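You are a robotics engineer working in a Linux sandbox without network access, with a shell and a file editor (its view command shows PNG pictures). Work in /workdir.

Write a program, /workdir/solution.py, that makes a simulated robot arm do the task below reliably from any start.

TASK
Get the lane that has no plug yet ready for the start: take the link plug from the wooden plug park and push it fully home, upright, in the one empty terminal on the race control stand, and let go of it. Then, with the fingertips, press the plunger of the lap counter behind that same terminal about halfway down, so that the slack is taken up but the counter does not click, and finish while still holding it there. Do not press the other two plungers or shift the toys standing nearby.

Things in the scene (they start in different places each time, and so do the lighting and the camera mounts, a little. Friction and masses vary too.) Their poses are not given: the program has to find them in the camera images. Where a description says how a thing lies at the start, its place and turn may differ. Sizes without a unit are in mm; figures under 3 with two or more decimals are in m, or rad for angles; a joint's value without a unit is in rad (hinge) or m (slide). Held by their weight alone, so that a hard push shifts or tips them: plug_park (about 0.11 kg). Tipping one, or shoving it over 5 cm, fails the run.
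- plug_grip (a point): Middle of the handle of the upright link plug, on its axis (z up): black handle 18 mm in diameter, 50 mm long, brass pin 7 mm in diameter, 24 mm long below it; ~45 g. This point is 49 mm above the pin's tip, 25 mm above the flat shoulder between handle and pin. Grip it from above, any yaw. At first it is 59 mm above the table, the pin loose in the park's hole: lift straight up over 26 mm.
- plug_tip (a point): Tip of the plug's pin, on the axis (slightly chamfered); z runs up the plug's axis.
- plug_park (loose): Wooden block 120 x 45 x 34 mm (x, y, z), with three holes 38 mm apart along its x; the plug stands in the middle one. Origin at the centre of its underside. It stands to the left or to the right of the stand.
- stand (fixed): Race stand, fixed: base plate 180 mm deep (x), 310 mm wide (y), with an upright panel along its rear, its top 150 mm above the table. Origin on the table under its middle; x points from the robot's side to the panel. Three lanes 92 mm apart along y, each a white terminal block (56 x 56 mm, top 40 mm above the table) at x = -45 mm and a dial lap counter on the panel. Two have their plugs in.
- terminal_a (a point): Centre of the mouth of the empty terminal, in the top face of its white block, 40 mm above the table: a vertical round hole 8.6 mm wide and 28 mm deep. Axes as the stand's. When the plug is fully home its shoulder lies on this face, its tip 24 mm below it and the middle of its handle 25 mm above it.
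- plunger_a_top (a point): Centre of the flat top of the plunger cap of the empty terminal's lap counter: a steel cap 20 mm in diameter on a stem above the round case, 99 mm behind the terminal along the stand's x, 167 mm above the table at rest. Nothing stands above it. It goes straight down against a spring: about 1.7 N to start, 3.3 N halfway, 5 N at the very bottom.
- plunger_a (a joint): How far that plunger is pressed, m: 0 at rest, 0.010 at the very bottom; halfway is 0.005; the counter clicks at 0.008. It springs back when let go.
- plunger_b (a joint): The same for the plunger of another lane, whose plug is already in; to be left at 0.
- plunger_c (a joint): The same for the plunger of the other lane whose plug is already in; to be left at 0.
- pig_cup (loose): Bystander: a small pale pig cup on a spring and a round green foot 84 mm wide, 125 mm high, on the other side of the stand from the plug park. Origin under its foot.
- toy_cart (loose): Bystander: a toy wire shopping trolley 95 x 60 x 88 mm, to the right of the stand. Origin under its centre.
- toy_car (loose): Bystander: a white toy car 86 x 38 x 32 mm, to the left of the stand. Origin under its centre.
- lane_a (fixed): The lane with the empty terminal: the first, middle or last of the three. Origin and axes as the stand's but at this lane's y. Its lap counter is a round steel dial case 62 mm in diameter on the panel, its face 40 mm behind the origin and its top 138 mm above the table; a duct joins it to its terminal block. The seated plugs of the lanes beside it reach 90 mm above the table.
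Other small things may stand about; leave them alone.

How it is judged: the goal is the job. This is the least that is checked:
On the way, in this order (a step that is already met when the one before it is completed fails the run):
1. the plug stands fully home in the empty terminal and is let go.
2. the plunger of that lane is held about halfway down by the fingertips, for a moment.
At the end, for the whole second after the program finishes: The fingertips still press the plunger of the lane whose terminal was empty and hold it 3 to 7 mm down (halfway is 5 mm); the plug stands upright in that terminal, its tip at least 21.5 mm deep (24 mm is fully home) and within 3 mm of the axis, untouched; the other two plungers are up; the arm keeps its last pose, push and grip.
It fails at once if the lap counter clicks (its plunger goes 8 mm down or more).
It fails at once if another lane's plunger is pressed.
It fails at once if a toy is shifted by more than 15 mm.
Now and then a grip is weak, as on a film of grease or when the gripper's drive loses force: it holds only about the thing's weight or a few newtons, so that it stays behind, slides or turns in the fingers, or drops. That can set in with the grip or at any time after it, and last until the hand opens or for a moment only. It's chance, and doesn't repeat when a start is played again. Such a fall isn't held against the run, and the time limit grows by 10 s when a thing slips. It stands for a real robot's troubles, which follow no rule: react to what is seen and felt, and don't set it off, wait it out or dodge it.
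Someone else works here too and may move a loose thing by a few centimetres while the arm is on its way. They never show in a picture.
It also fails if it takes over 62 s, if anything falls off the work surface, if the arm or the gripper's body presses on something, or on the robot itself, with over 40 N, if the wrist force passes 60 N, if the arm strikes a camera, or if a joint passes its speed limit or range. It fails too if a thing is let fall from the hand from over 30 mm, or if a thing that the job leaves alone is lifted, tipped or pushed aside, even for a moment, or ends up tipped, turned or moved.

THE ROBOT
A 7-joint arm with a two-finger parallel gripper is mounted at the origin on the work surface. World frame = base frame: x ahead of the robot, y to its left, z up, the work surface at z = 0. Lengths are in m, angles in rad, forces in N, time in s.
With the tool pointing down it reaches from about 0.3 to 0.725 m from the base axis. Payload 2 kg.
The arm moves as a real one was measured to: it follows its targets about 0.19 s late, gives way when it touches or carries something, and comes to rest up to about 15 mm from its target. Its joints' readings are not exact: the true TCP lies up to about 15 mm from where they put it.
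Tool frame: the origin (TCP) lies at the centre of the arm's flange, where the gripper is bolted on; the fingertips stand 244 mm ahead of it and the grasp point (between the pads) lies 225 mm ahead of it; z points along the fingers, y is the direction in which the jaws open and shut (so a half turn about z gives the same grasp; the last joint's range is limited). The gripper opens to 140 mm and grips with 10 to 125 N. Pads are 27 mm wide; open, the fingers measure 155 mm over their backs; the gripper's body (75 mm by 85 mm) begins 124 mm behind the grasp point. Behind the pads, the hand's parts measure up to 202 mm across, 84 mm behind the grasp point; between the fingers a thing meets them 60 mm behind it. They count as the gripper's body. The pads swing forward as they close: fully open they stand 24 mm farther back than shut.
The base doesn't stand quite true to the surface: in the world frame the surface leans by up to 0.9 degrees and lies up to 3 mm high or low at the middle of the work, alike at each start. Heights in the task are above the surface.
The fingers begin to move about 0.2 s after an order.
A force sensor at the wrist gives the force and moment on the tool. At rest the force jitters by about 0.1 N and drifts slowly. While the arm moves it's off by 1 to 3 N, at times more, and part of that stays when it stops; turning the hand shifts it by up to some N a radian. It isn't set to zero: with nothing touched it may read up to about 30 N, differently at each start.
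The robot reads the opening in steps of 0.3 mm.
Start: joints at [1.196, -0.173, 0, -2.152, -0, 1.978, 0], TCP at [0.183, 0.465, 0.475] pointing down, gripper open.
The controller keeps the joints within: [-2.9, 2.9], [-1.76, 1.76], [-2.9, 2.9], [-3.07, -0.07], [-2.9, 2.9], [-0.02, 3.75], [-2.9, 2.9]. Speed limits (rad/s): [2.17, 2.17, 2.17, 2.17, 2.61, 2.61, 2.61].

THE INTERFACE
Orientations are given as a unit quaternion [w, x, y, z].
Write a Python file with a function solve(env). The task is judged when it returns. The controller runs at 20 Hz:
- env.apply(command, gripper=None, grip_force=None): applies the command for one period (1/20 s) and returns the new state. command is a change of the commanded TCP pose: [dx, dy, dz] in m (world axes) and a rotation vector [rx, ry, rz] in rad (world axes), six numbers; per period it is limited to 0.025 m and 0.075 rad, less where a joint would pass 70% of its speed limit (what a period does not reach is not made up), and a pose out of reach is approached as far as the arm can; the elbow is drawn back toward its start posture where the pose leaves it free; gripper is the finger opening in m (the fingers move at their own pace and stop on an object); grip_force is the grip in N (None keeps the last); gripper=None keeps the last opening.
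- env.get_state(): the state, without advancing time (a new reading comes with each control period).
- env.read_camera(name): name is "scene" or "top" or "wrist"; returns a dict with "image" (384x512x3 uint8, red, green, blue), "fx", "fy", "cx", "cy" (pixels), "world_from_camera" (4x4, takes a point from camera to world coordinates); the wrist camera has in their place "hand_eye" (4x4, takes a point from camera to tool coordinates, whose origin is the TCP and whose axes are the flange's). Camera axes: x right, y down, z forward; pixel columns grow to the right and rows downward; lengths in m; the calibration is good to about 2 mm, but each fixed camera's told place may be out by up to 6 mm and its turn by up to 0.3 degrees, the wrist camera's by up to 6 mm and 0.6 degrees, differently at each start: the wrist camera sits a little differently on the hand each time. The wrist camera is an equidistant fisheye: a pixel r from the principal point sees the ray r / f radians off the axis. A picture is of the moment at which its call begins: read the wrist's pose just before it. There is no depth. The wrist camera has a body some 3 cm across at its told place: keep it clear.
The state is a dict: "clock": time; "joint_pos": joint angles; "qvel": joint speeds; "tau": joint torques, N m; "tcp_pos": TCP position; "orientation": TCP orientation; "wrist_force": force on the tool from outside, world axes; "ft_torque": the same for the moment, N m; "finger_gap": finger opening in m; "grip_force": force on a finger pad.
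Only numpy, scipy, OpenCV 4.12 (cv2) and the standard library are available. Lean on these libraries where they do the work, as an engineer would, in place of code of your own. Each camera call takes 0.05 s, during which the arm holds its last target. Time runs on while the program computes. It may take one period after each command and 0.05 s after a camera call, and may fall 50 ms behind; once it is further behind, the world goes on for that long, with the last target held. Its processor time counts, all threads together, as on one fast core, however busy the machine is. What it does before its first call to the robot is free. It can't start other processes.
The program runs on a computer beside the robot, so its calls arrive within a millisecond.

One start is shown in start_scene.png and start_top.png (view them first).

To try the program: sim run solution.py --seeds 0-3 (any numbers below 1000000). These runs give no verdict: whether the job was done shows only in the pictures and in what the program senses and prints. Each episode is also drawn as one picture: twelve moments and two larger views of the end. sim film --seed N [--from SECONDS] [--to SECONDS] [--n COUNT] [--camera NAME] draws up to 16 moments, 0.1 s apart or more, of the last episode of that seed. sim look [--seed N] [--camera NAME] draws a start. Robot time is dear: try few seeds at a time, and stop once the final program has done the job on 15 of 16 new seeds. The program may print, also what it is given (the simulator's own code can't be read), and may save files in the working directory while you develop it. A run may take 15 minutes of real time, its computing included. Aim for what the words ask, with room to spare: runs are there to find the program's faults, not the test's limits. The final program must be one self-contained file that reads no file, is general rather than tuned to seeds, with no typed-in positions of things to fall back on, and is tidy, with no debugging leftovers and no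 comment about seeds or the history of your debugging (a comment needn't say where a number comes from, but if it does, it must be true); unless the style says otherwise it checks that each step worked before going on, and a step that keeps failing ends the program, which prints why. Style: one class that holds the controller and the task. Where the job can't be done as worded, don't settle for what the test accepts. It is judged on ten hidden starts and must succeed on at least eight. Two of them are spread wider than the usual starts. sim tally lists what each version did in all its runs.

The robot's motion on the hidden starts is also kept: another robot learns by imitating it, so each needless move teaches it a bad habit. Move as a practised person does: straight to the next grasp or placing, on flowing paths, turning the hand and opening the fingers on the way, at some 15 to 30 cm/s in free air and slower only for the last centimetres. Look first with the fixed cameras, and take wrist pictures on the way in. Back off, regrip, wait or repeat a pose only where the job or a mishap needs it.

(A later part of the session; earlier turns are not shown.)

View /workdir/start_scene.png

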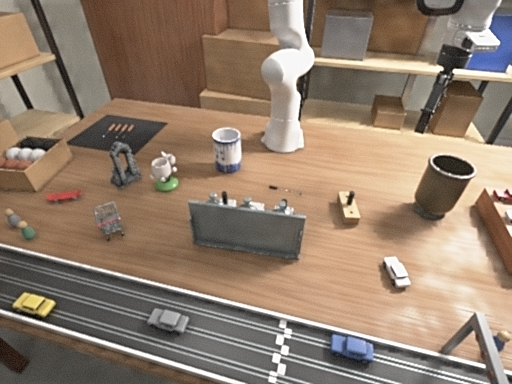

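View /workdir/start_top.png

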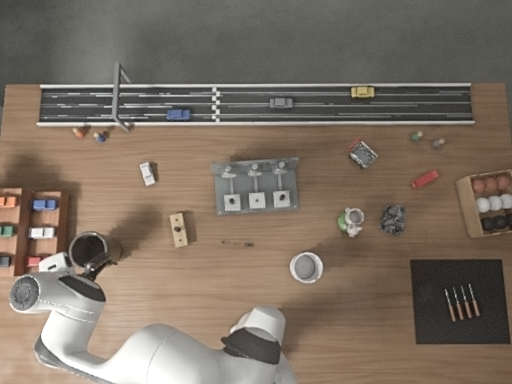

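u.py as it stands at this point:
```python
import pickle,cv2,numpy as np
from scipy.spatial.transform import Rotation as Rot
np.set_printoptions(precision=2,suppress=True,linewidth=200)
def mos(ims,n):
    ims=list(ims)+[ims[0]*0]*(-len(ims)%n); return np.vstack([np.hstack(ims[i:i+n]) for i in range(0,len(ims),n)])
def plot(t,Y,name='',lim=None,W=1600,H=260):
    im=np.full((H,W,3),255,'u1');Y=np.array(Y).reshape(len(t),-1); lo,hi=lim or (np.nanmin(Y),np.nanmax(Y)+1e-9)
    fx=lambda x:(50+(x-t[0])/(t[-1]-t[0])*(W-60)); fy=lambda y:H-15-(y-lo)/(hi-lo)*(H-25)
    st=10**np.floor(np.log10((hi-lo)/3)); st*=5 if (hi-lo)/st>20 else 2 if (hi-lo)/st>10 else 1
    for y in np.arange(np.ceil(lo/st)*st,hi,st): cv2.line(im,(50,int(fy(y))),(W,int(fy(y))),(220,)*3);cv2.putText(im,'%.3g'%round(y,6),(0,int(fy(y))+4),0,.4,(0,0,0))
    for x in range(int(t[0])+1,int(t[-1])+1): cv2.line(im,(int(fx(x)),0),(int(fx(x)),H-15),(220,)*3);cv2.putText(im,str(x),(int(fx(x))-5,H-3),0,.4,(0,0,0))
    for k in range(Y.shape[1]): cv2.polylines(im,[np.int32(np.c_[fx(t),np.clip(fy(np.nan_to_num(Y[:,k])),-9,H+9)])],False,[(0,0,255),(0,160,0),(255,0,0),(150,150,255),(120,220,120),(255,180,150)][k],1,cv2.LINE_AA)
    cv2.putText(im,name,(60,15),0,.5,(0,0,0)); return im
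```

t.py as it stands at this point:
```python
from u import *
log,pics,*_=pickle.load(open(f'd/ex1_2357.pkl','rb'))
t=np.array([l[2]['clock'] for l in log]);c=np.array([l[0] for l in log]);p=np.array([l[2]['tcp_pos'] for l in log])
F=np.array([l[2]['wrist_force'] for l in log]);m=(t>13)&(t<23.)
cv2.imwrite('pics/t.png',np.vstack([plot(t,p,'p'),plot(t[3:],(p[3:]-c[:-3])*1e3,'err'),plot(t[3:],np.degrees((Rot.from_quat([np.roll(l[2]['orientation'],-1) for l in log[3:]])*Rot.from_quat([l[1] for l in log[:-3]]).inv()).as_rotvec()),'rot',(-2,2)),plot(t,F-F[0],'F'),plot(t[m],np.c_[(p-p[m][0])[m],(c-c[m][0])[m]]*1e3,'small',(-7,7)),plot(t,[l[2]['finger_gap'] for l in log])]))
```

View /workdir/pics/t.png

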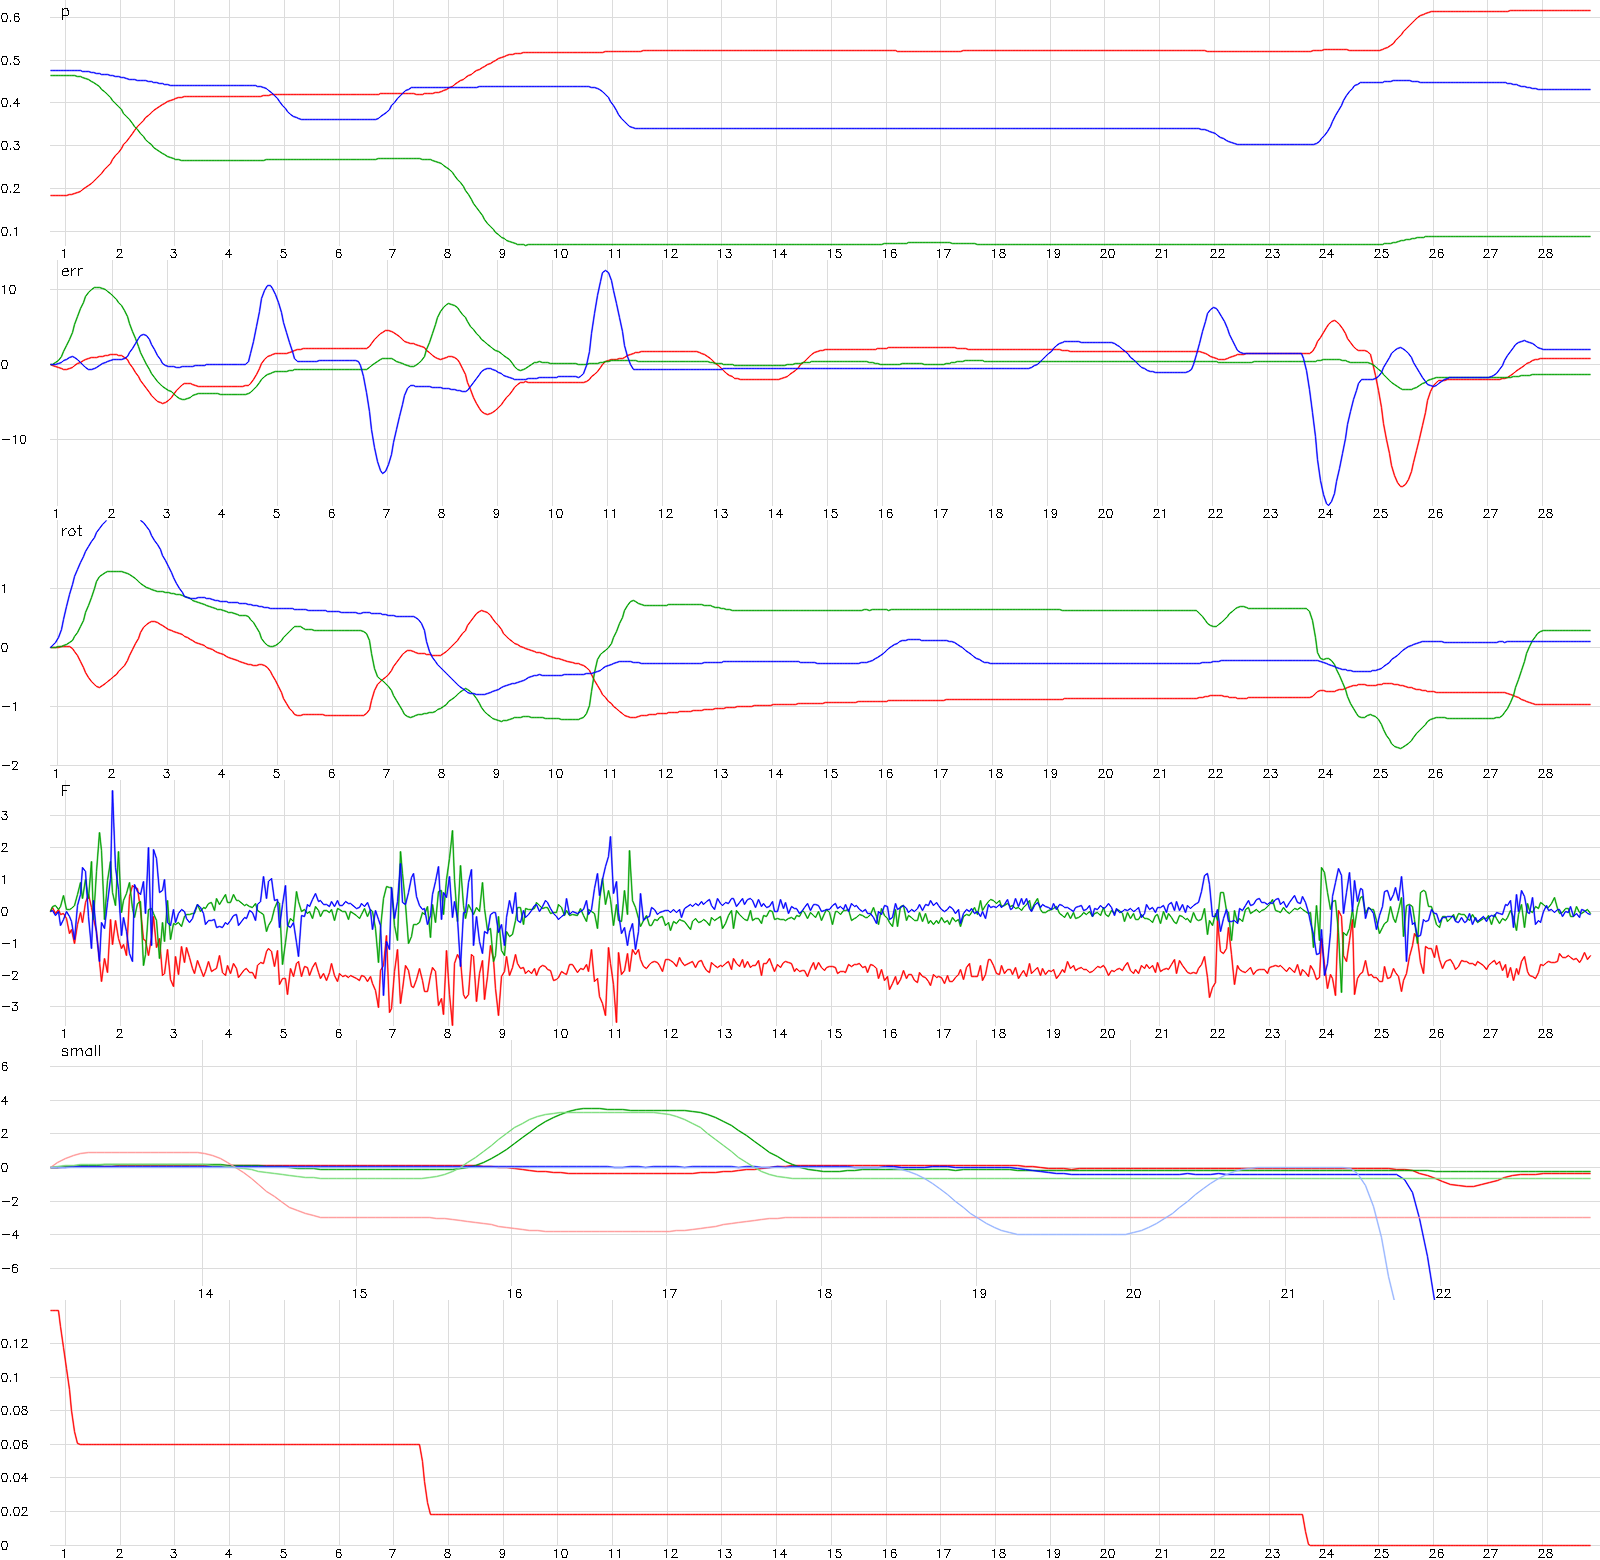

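```bash
cd /workdir; cat >> u.py <<'E'
DH=[(0,.333,0),(0,0,-np.pi/2),(0,.316,np.pi/2),(.0825,0,np.pi/2),(-.0825,.384,-np.pi/2),(0,0,np.pi/2),(.088,0,np.pi/2)]
def fk(q):
    T=np.eye(4);Z=[];O=[]
    for (a,d,al),th in zip(DH,q):
        c,s,ca,sa=np.cos(th),np.sin(th),np.cos(al),np.sin(al)
        T=T@np.array([[c,-s,0,a],[s*ca,c*ca,-sa,-d*sa],[s*sa,c*sa,ca,d*ca],[0,0,0,1]]);Z.append(T[:3,2]);O.append(T[:3,3])
    p=T[:3,3]+.107*T[:3,2];Z=np.array(Z)
    return p,T[:3,:3],np.r_[np.cross(Z,p-np.array(O)).T,Z.T]
E
cat > t.py <<'E'
from u import *
ims=[]
for f in ('2357','2534'):
  log,pics,*_=pickle.load(open(f'd/ex1_{f}.pkl','rb'))
  for l in log[::150]:
    p,R,J=fk(l[2]['joint_pos']);print((p-l[2]['tcp_pos'])*1e3,np.degrees((Rot.from_matrix(R).inv()*Rot.from_quat(np.roll(l[2]['orientation'],-1))).as_rotvec()))
  t=np.array([l[2]['clock'] for l in log]);Q=np.array([l[2]['joint_pos'] for l in log])
  E=[]
  for i in range(4,len(log)):
    p,R,J=fk(Q[i]); e=np.r_[log[i-3][0]*.5+log[i-2][0]*.0+log[i-4][0]*.5-p,(Rot.from_quat([log[i-3][1],log[i-4][1]]).mean()*Rot.from_matrix(R).inv()).as_rotvec()]
    E.append(np.linalg.pinv(J)@e)
  E=np.array(E)*1e3;V=np.array([l[2]['qvel'] for l in log])[4:]*1e3
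  if f=='2357':
    for j in range(7): ims.append(plot(t[4:],np.c_[E[:,j],np.tanh(V[:,j]/10)*5,(Q[4:,j]-Q[300,j])*1e3],'j%d'%(j+1),(-25,25),H=220))
  print([ (np.median(E[V[:,j]>15,j]).round(1),np.median(E[V[:,j]<-15,j]).round(1)) for j in range(7)])
  print(Q[300:305]*1e3)
cv2.imwrite('pics/t.png',np.vstack(ims))
E
python3 t.py
```

View /workdir/pics/t.png

```text
[ 0.    0.   -0.03] [ 0. -0. -0.]
[ 0.    0.   -0.03] [ 0. -0. -0.]
[-0.   -0.   -0.03] [ 0.  0. -0.]
[-0.   -0.   -0.03] [0. 0. 0.]
[(np.float64(nan), np.float64(0.0)), (np.float64(9.1), np.float64(-23.9)), (np.float64(0.6), np.float64(1.5)), (np.float64(14.4), np.float64(-13.0)), (np.float64(21.5), np.float64(-15.4)), (np.float64(22.5), np.float64(-29.6)), (np.float64(30.2), np.float64(-14.9))]
[[  164.2     55.02   -31.39 -2251.12   -16.83  2292.85   -62.51]
 [  164.17    55.03   -30.77 -2251.11   -16.83  2292.85   -62.51]
 [  164.17    55.03   -30.12 -2251.11   -16.83  2292.86   -62.5 ]
 [  164.17    55.02   -29.46 -2251.11   -16.84  2292.85   -62.51]
 [  164.17    55.02   -28.81 -2251.11   -16.84  2292.86   -62.51]]
[ 0.    0.   -0.03] [ 0.  0. -0.]
[ 0.    0.   -0.03] [ 0. -0. -0.]
[-0.   -0.   -0.03] [ 0. -0. -0.]
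[-0.   -0.   -0.03] [ 0. -0.  0.]
[(np.float64(nan), np.float64(-0.4)), (np.float64(7.4), np.float64(-22.9)), (np.float64(-0.3), np.float64(2.0)), (np.float64(14.0), np.float64(-13.6)), (np.float64(nan), np.float64(-14.1)), (np.float64(22.6), np.float64(-28.9)), (np.float64(31.4), np.float64(-12.6))]
[[   14.17    30.09   -35.96 -2282.87   -19.13  2299.46   201.9 ]
 [   14.05    30.07   -35.24 -2282.87   -19.13  2299.45   201.91]
 [   13.97    30.08   -34.52 -2282.87   -19.13  2299.45   201.9 ]
 [   13.92    30.08   -33.8  -2282.87   -19.13  2299.45   201.91]
 [   13.88    30.07   -33.1  -2282.87   -19.12  2299.45   201.91]]
numpy/_core/fromnumeric.py:3860: RuntimeWarning: Mean of empty slice.
  return _methods._mean(a, axis=axis, dtype=dtype,
numpy/_core/_methods.py:144: RuntimeWarning: invalid value encountered in scalar divide
  ret = ret.dtype.type(ret / rcount)
```

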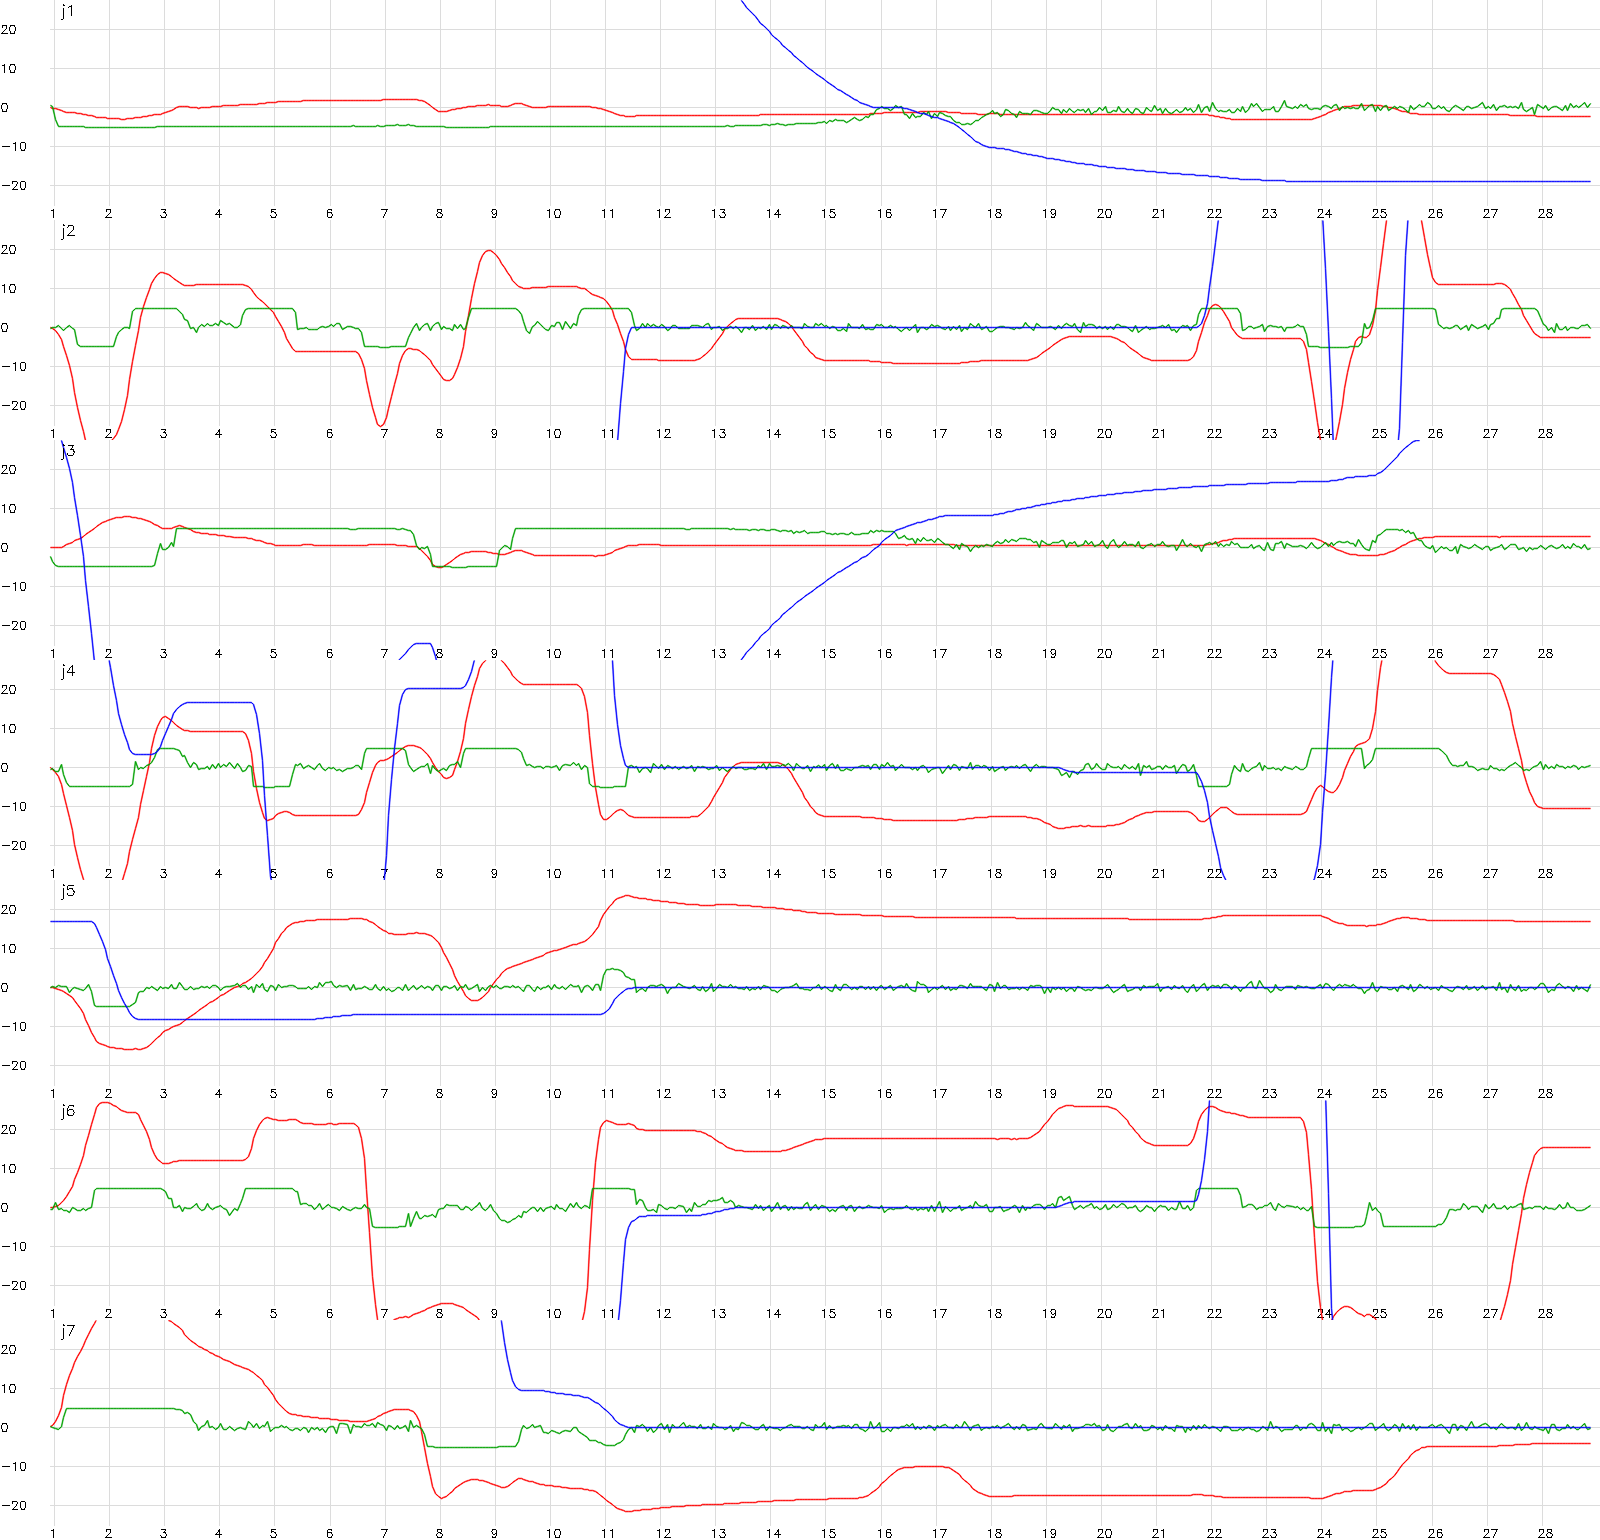

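```bash
cd /workdir; cat > t.py <<'E'
from u import *
ims=[]
Kq=np.diag([40,30,50,25,35,25,10.]);Kx=np.diag([750,750,750,15,15,15.]);Dq=np.diag([4,6,5,5,3,2,1.]);Dx=np.diag([37,37,37,2,2,2.])
for f in ('2357','2534'):
  log,pics,*_=pickle.load(open(f'd/ex1_{f}.pkl','rb'))
  t=np.array([l[2]['clock'] for l in log]);Q=np.array([l[2]['joint_pos'] for l in log]);V=np.array([l[2]['qvel'] for l in log]);TAU=np.array([l[2]['tau'] for l in log])
  E=[];T=[]
  for i in range(4,len(log)):
    p,R,J=fk(Q[i]); e=np.r_[log[i-1][0]-p,(Rot.from_quat(log[i-1][1])*Rot.from_matrix(R).inv()).as_rotvec()]
    e=np.linalg.pinv(J)@e;E.append(e);T.append((Kq+J.T@Kx@J)@e-(Dq+J.T@Dx@J)@V[i])
  T=np.array(T);V=V[4:]*1e3
  if f=='2357':
    for j in range(7): ims.append(plot(t[4:],np.c_[T[:,j],np.tanh(V[:,j]/10)*.5,TAU[4:,j]-TAU[300,j]],'j%d'%(j+1),(-3,3),H=220))
cv2.imwrite('pics/t.png',np.vstack(ims))
E
python3 t.py
```

View /workdir/pics/t.png

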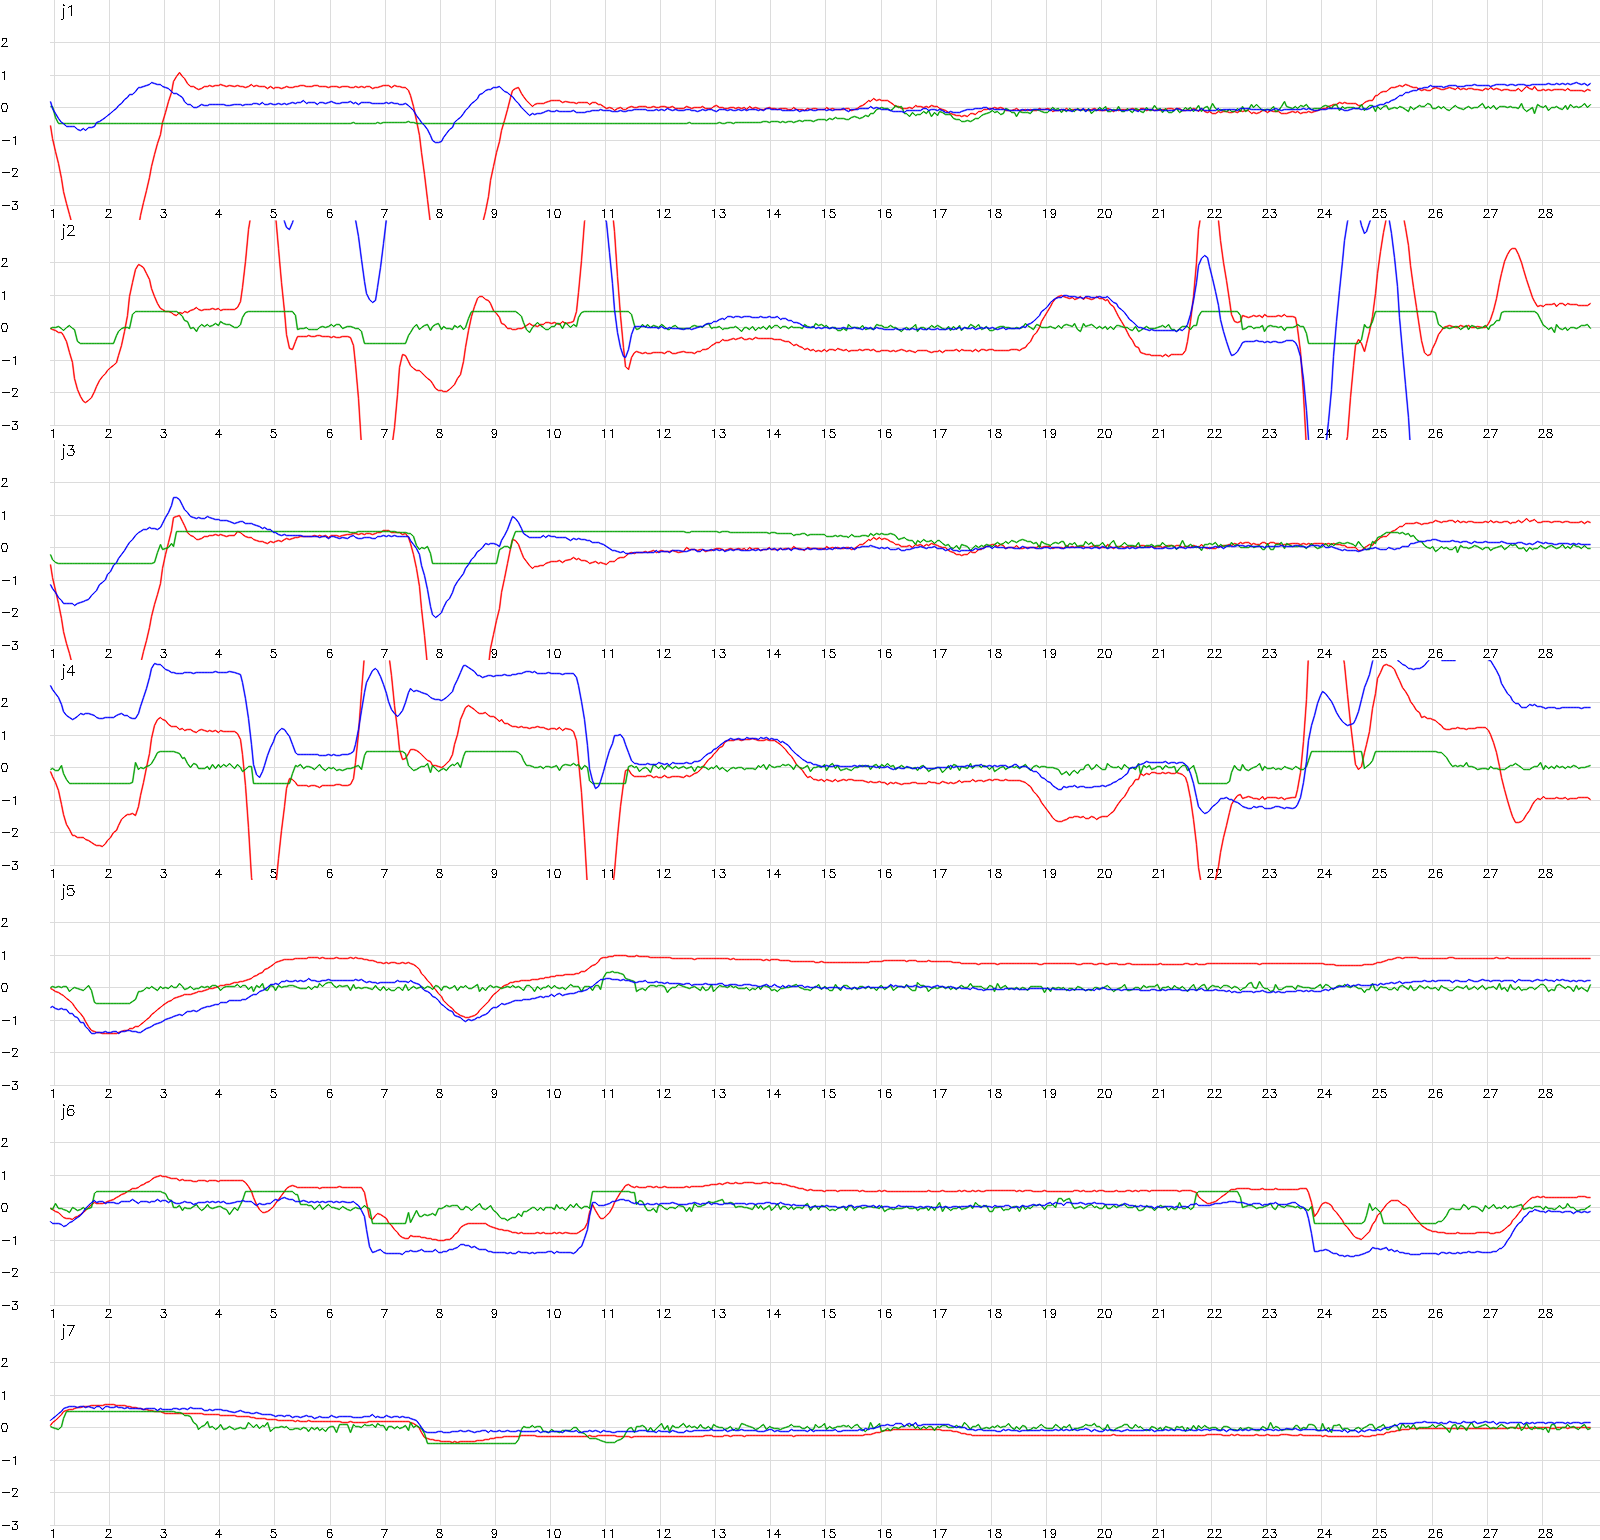

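```bash
cd /workdir; cat > sur.py <<'E'
from u import *
MASS=[4.97,.647,3.229,3.588,1.226,1.667,.735,1.3]
COM=[(.0039,.0021,-.0476),(-.0031,-.0287,.0035),(.0275,.0393,-.0665),(-.0532,.1044,.0275),(-.012,.041,-.0384),(.0601,-.0141,-.0105),(.0105,-.0043,.0616),(0,0,.18)]
IN=[.01,.015,.025,.025,.025,.004,.008,.004]
def dyn(q):
    T=np.eye(4);Z=[];O=[];Ts=[]
    for (a,d,al),th in zip(DH,q):
        c,s,ca,sa=np.cos(th),np.sin(th),np.cos(al),np.sin(al)
        T=T@np.array([[c,-s,0,a],[s*ca,c*ca,-sa,-d*sa],[s*sa,c*sa,ca,d*ca],[0,0,0,1]]);Z.append(T[:3,2]);O.append(T[:3,3]);Ts.append(T)
    Z=np.array(Z);O=np.array(O);M=np.zeros((7,7));G=[]
    for k in range(8):
        j=min(k,6);m=(np.arange(7)<=j)[None];c=Ts[j][:3,:3]@COM[k]+O[j]
        Jv=np.cross(Z,c-O).T*m;Jw=Z.T*m;M+=MASS[k]*Jv.T@Jv+IN[k]*Jw.T@Jw;G.append(Jv[2]*9.81)
    return M,np.array(G).T
def ikstep(qt,p,R,q0,rate):
    J=fk(qt)[2];qt=qt+rate*(np.eye(7)-np.linalg.pinv(J)@J)@(q0-qt)
    for _ in range(2):
        p1,R1,J=fk(qt);qt=qt+np.linalg.pinv(J)@np.r_[p-p1,Rot.from_matrix(R@R1.T).as_rotvec()]
    return qt
if __name__=='__main__':
  D=[]
  for f in ('2357','2534'):
    log,pics,*_=pickle.load(open(f'd/ex1_{f}.pkl','rb'))
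    Q=np.array([l[2]['joint_pos'] for l in log]);V=np.array([l[2]['qvel'] for l in log]);TAU=np.array([l[2]['tau'] for l in log])
    for rate in (.01,.015,.025,.03,.02):
        qt=Q[0].copy();QT=[]
        for l in log: qt=ikstep(qt,l[0],Rot.from_quat(l[1]).as_matrix(),Q[0],rate);QT.append(qt)
        QT=np.array(QT);print(rate,np.std(QT[4:]-Q[4:],0)*1e3,np.median(abs(QT[:-4]-Q[4:]),0)*1e3)
    D.append((Q,V,TAU,QT))
  for lag in (0,.25,.5,.75,1,1.5):
    A=[];b=[]
    for e,(Q,V,TAU,QT) in enumerate(D):
      for i in range(4,len(Q)-1):
        k=int(lag);qt=QT[i-k]*(1-lag+k)+QT[i-k-1]*(lag-k);J=fk(Q[i])[2];M,G=dyn(Q[i]);er=qt-Q[i]
        Jv,Jw=J[:3].T@J[:3],J[3:].T@J[3:]
        off=np.zeros((7,14));off[:,7*e:7*e+7]=np.eye(7)
        A.append(np.c_[np.diag(er),Jv@er,Jw@er,-np.diag(V[i]),-Jv@V[i],-Jw@V[i],G[:,2:],off]);b.append(TAU[i])
    A=np.vstack(A);b=np.hstack(b);x=np.linalg.lstsq(A,b,rcond=None)[0];print(lag,(A@x-b).reshape(-1,7).std(0),x[:24])
  ims=[]
  Q,V,TAU,QT=D[0];MG=[dyn(q) for q in Q];A=np.gradient(V,.05,axis=0)
  fr=np.array([TAU[i]-MG[i][1]@x[22-4:24].tolist().__class__([4.97,.647])+0 if 0 else TAU[i]-MG[i][1][:,2:]@x[18:24]-(MG[i][0]+.1*np.eye(7))@A[i] for i in range(len(Q))])
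  t=np.arange(len(Q))*.05
  for j in range(7): ims.append(plot(t,np.c_[fr[:,j]-np.median(fr[:,j]),np.tanh(V[:,j]*100)*.5,V[:,j]*3],'j%d'%(j+1),(-3,3),H=200))
  cv2.imwrite('pics/t.png',np.vstack(ims))
E
python3 sur.py
```

View /workdir/pics/t.png

```text
0.01 [165.54  29.49 161.54  30.03  58.14  35.67  45.95] [461.78   6.74 489.79  12.3   53.52  18.9   43.15]
0.015 [164.1   29.4  159.91  30.03  57.65  35.66  45.69] [458.08   6.72 483.29  12.3   53.35  18.92  42.96]
0.025 [162.63  29.28 158.15  30.03  57.03  35.65  45.37] [452.88   6.68 475.36  12.3   53.27  18.93  42.79]
0.03 [162.22  29.24 157.63  30.03  56.82  35.65  45.26] [450.96   6.67 472.79  12.3   53.26  18.93  42.76]
0.02 [163.22  29.33 158.87  30.03  57.3   35.65  45.51] [455.32   6.7  478.75  12.3   53.29  18.92  42.85]
0.01 [198.94  33.63 194.34  29.3   62.14  34.27  54.84] [545.63   9.71 570.92  11.63  41.6   17.39  32.96]
0.015 [196.62  33.52 191.79  29.3   61.73  34.25  54.57] [540.73   9.64 568.4   11.63  41.49  17.4   32.88]
0.025 [193.94  33.35 188.78  29.29  61.09  34.24  54.21] [533.44   9.54 565.27  11.63  41.4   17.4   32.79]
0.03 [193.16  33.28 187.86  29.29  60.84  34.23  54.09] [530.74   9.53 564.6   11.63  41.39  17.4   32.77]
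0.02 [195.03  33.43 190.02  29.29  61.38  34.25  54.37] [536.63   9.58 566.46  11.63  41.42  17.4   32.82]
0 [0.29 0.41 0.25 0.34 0.23 0.12 0.24] [  0.43  26.91  -0.29  31.82   3.18  18.09   3.36 111.89  -7.59   4.9    8.07  -0.5    7.05 -17.71   1.78  -0.81   7.06  -1.32   5.51   4.75  -7.96  26.54   0.13 -15.14]
0.25 [0.29 0.43 0.25 0.34 0.23 0.11 0.24] [  0.49  27.87  -0.3   33.48   3.22  18.56   3.38 113.86  -8.24   5.02   8.12  -0.41   7.2  -17.87   1.69  -0.86   5.96  -1.35   5.57   4.83  -8.01  26.89   0.14 -15.52]
0.5 [0.3  0.45 0.26 0.34 0.24 0.11 0.25] [  0.53  28.7   -0.31  35.08   3.25  18.97   3.4  115.32  -8.84   5.13   8.1   -0.34   7.3  -18.04   1.58  -0.91   4.75  -1.36   5.64   4.9   -8.06  27.22   0.15 -15.88]
0.75 [0.3  0.47 0.27 0.34 0.24 0.1  0.25] [  0.57  29.35  -0.31  36.54   3.28  19.32   3.41 116.01  -9.38   5.22   8.01  -0.26   7.31 -18.2    1.45  -0.96   3.41  -1.34   5.7    4.96  -8.09  27.49   0.16 -16.2 ]
1 [0.3  0.49 0.27 0.35 0.24 0.1  0.25] [  0.61  29.76  -0.3   37.8    3.29  19.59   3.42 115.61  -9.8    5.31   7.83  -0.2    7.24 -18.37   1.29  -1.01   1.92  -1.29   5.76   5.01  -8.11  27.64   0.18 -16.44]
1.5 [0.31 0.54 0.28 0.37 0.24 0.1  0.25] [  0.63  29.56  -0.27  39.28   3.25  19.81   3.43 113.28 -10.22   5.4    7.06  -0.12   6.66 -18.61   0.87  -1.1   -1.23  -1.11   5.86   5.06  -8.1   27.72   0.26 -16.72]
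```

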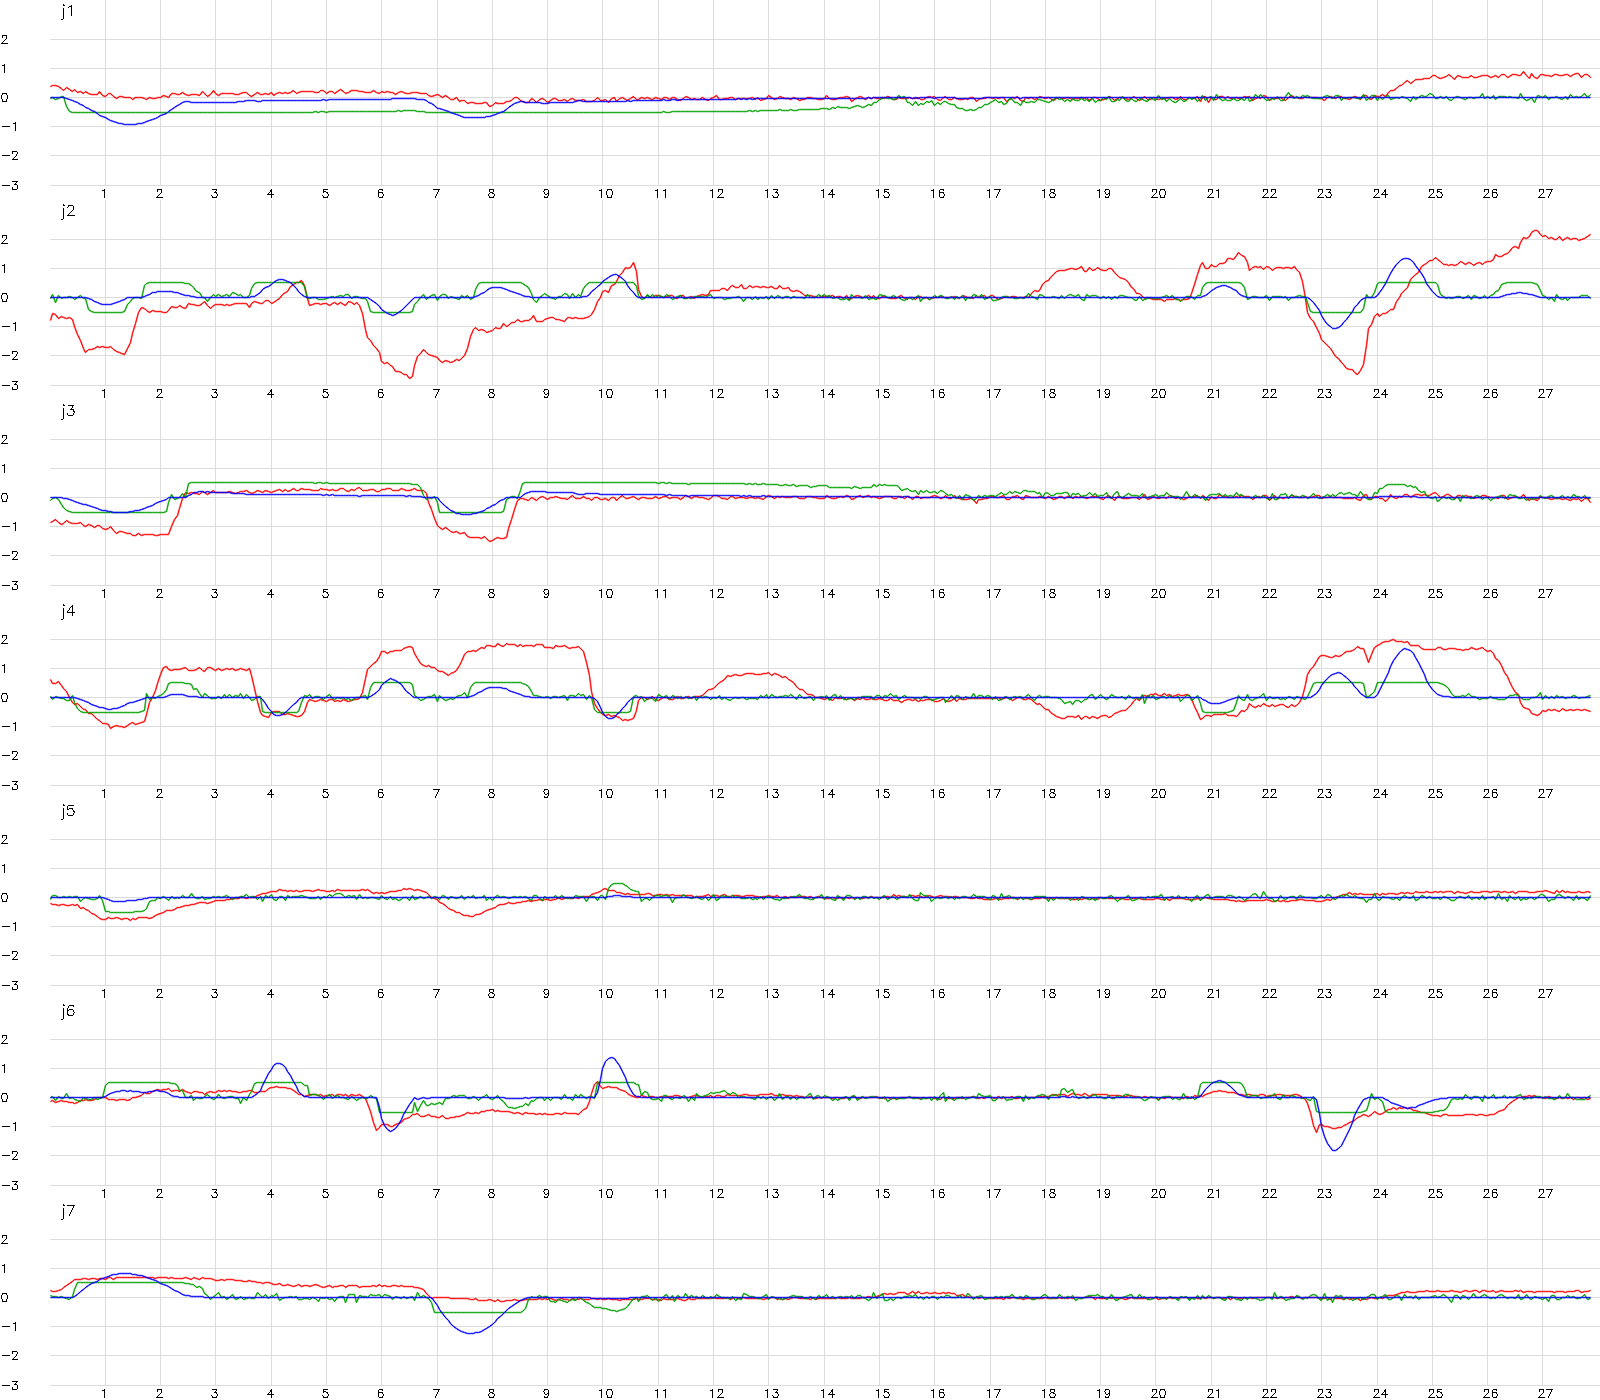

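```bash
cd /workdir; sed -i 's/@(q0-qt)$/@((q0-qt)*[0,0,1,0,0,0,0])/; s/for rate in (.01,.015,.025,.03,.02)/for rate in (.02,.03,.04,.06,.05)/' sur.py; python3 sur.py
```

```text
0.02 [27.84 25.44 26.43 29.91 13.41 35.2  26.48] [34.    8.06 32.47 12.34 18.21 19.35 18.13]
0.03 [10.86 25.52 12.39 29.9  10.99 35.19 25.99] [ 9.79  8.25  8.04 12.35 17.   19.37 17.14]
0.04 [10.81 25.56 13.08 29.9   9.82 35.19 25.71] [15.18  8.37 14.64 12.35 17.01 19.37 16.89]
0.06 [24.69 25.62 25.25 29.9   8.68 35.19 25.29] [24.03  8.44 25.09 12.35 16.89 19.37 16.9 ]
0.05 [18.25 25.6  19.48 29.9   9.14 35.19 25.49] [19.64  8.42 21.02 12.35 16.94 19.37 16.95]
0.02 [31.22 26.55 27.91 29.14 14.35 33.52 35.85] [37.    6.62 36.78 12.03 20.85 17.49 18.91]
0.03 [12.53 26.54 12.8  29.14 12.   33.51 35.89] [ 8.82  7.32  6.43 12.03 19.64 17.49 18.1 ]
0.04 [11.96 26.55 14.7  29.14 10.78 33.51 35.97] [16.51  7.68 15.11 12.03 19.3  17.49 17.85]
0.06 [26.79 26.56 28.47 29.14  9.53 33.51 36.03] [25.62  7.72 27.78 12.03 19.16 17.49 17.76]
0.05 [19.82 26.56 22.05 29.14 10.03 33.51 36.01] [21.72  7.71 23.05 12.03 19.21 17.49 17.78]
0 [0.14 0.2  0.15 0.2  0.08 0.11 0.07] [  9.59  24.08   8.72  23.87  37.42  22.42  14.01 242.61   4.77   6.6    6.37   3.51   6.19   7.32   2.66   2.55  28.23   0.89   2.59   4.12  -0.06   9.16  -0.22  -4.18]
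0.25 [0.14 0.18 0.14 0.17 0.08 0.09 0.06] [  9.46  24.71   8.53  24.52  37.71  23.26  13.76 267.89   5.8    6.23   6.51   3.08   6.24   6.97   2.61   2.37  29.95   1.01   2.71   4.07   0.13   8.21  -0.15  -3.5 ]
0.5 [0.13 0.15 0.14 0.14 0.07 0.07 0.05] [  9.26  25.27   8.27  24.96  37.9   24.03  13.37 297.65   7.05   5.79   6.65   2.54   6.22   6.53   2.53   2.18  31.9    1.14   2.86   4.     0.32   7.18  -0.05  -2.78]
0.75 [0.13 0.13 0.14 0.1  0.07 0.05 0.04] [  8.97  25.76   7.91  25.13  37.98  24.69  12.82 332.56   8.53   5.27   6.8    1.87   6.13   5.97   2.41   1.97  34.05   1.27   3.05   3.91   0.5    6.08   0.09  -2.02]
1 [0.12 0.1  0.13 0.07 0.06 0.03 0.03] [  8.55  26.2    7.48  24.96  37.93  25.22  12.1  373.04  10.26   4.64   6.97   1.04   5.97   5.29   2.26   1.76  36.33   1.39   3.28   3.79   0.67   4.9    0.28  -1.22]
1.5 [0.12 0.08 0.14 0.07 0.05 0.03 0.03] [  7.68  27.35   6.61  23.83  37.56  25.75  10.66 448.23  13.33   3.43   7.23  -0.55   5.36   3.67   1.77   1.36  37.11   1.46   3.75   3.57   0.86   3.09   0.6    0.02]
```

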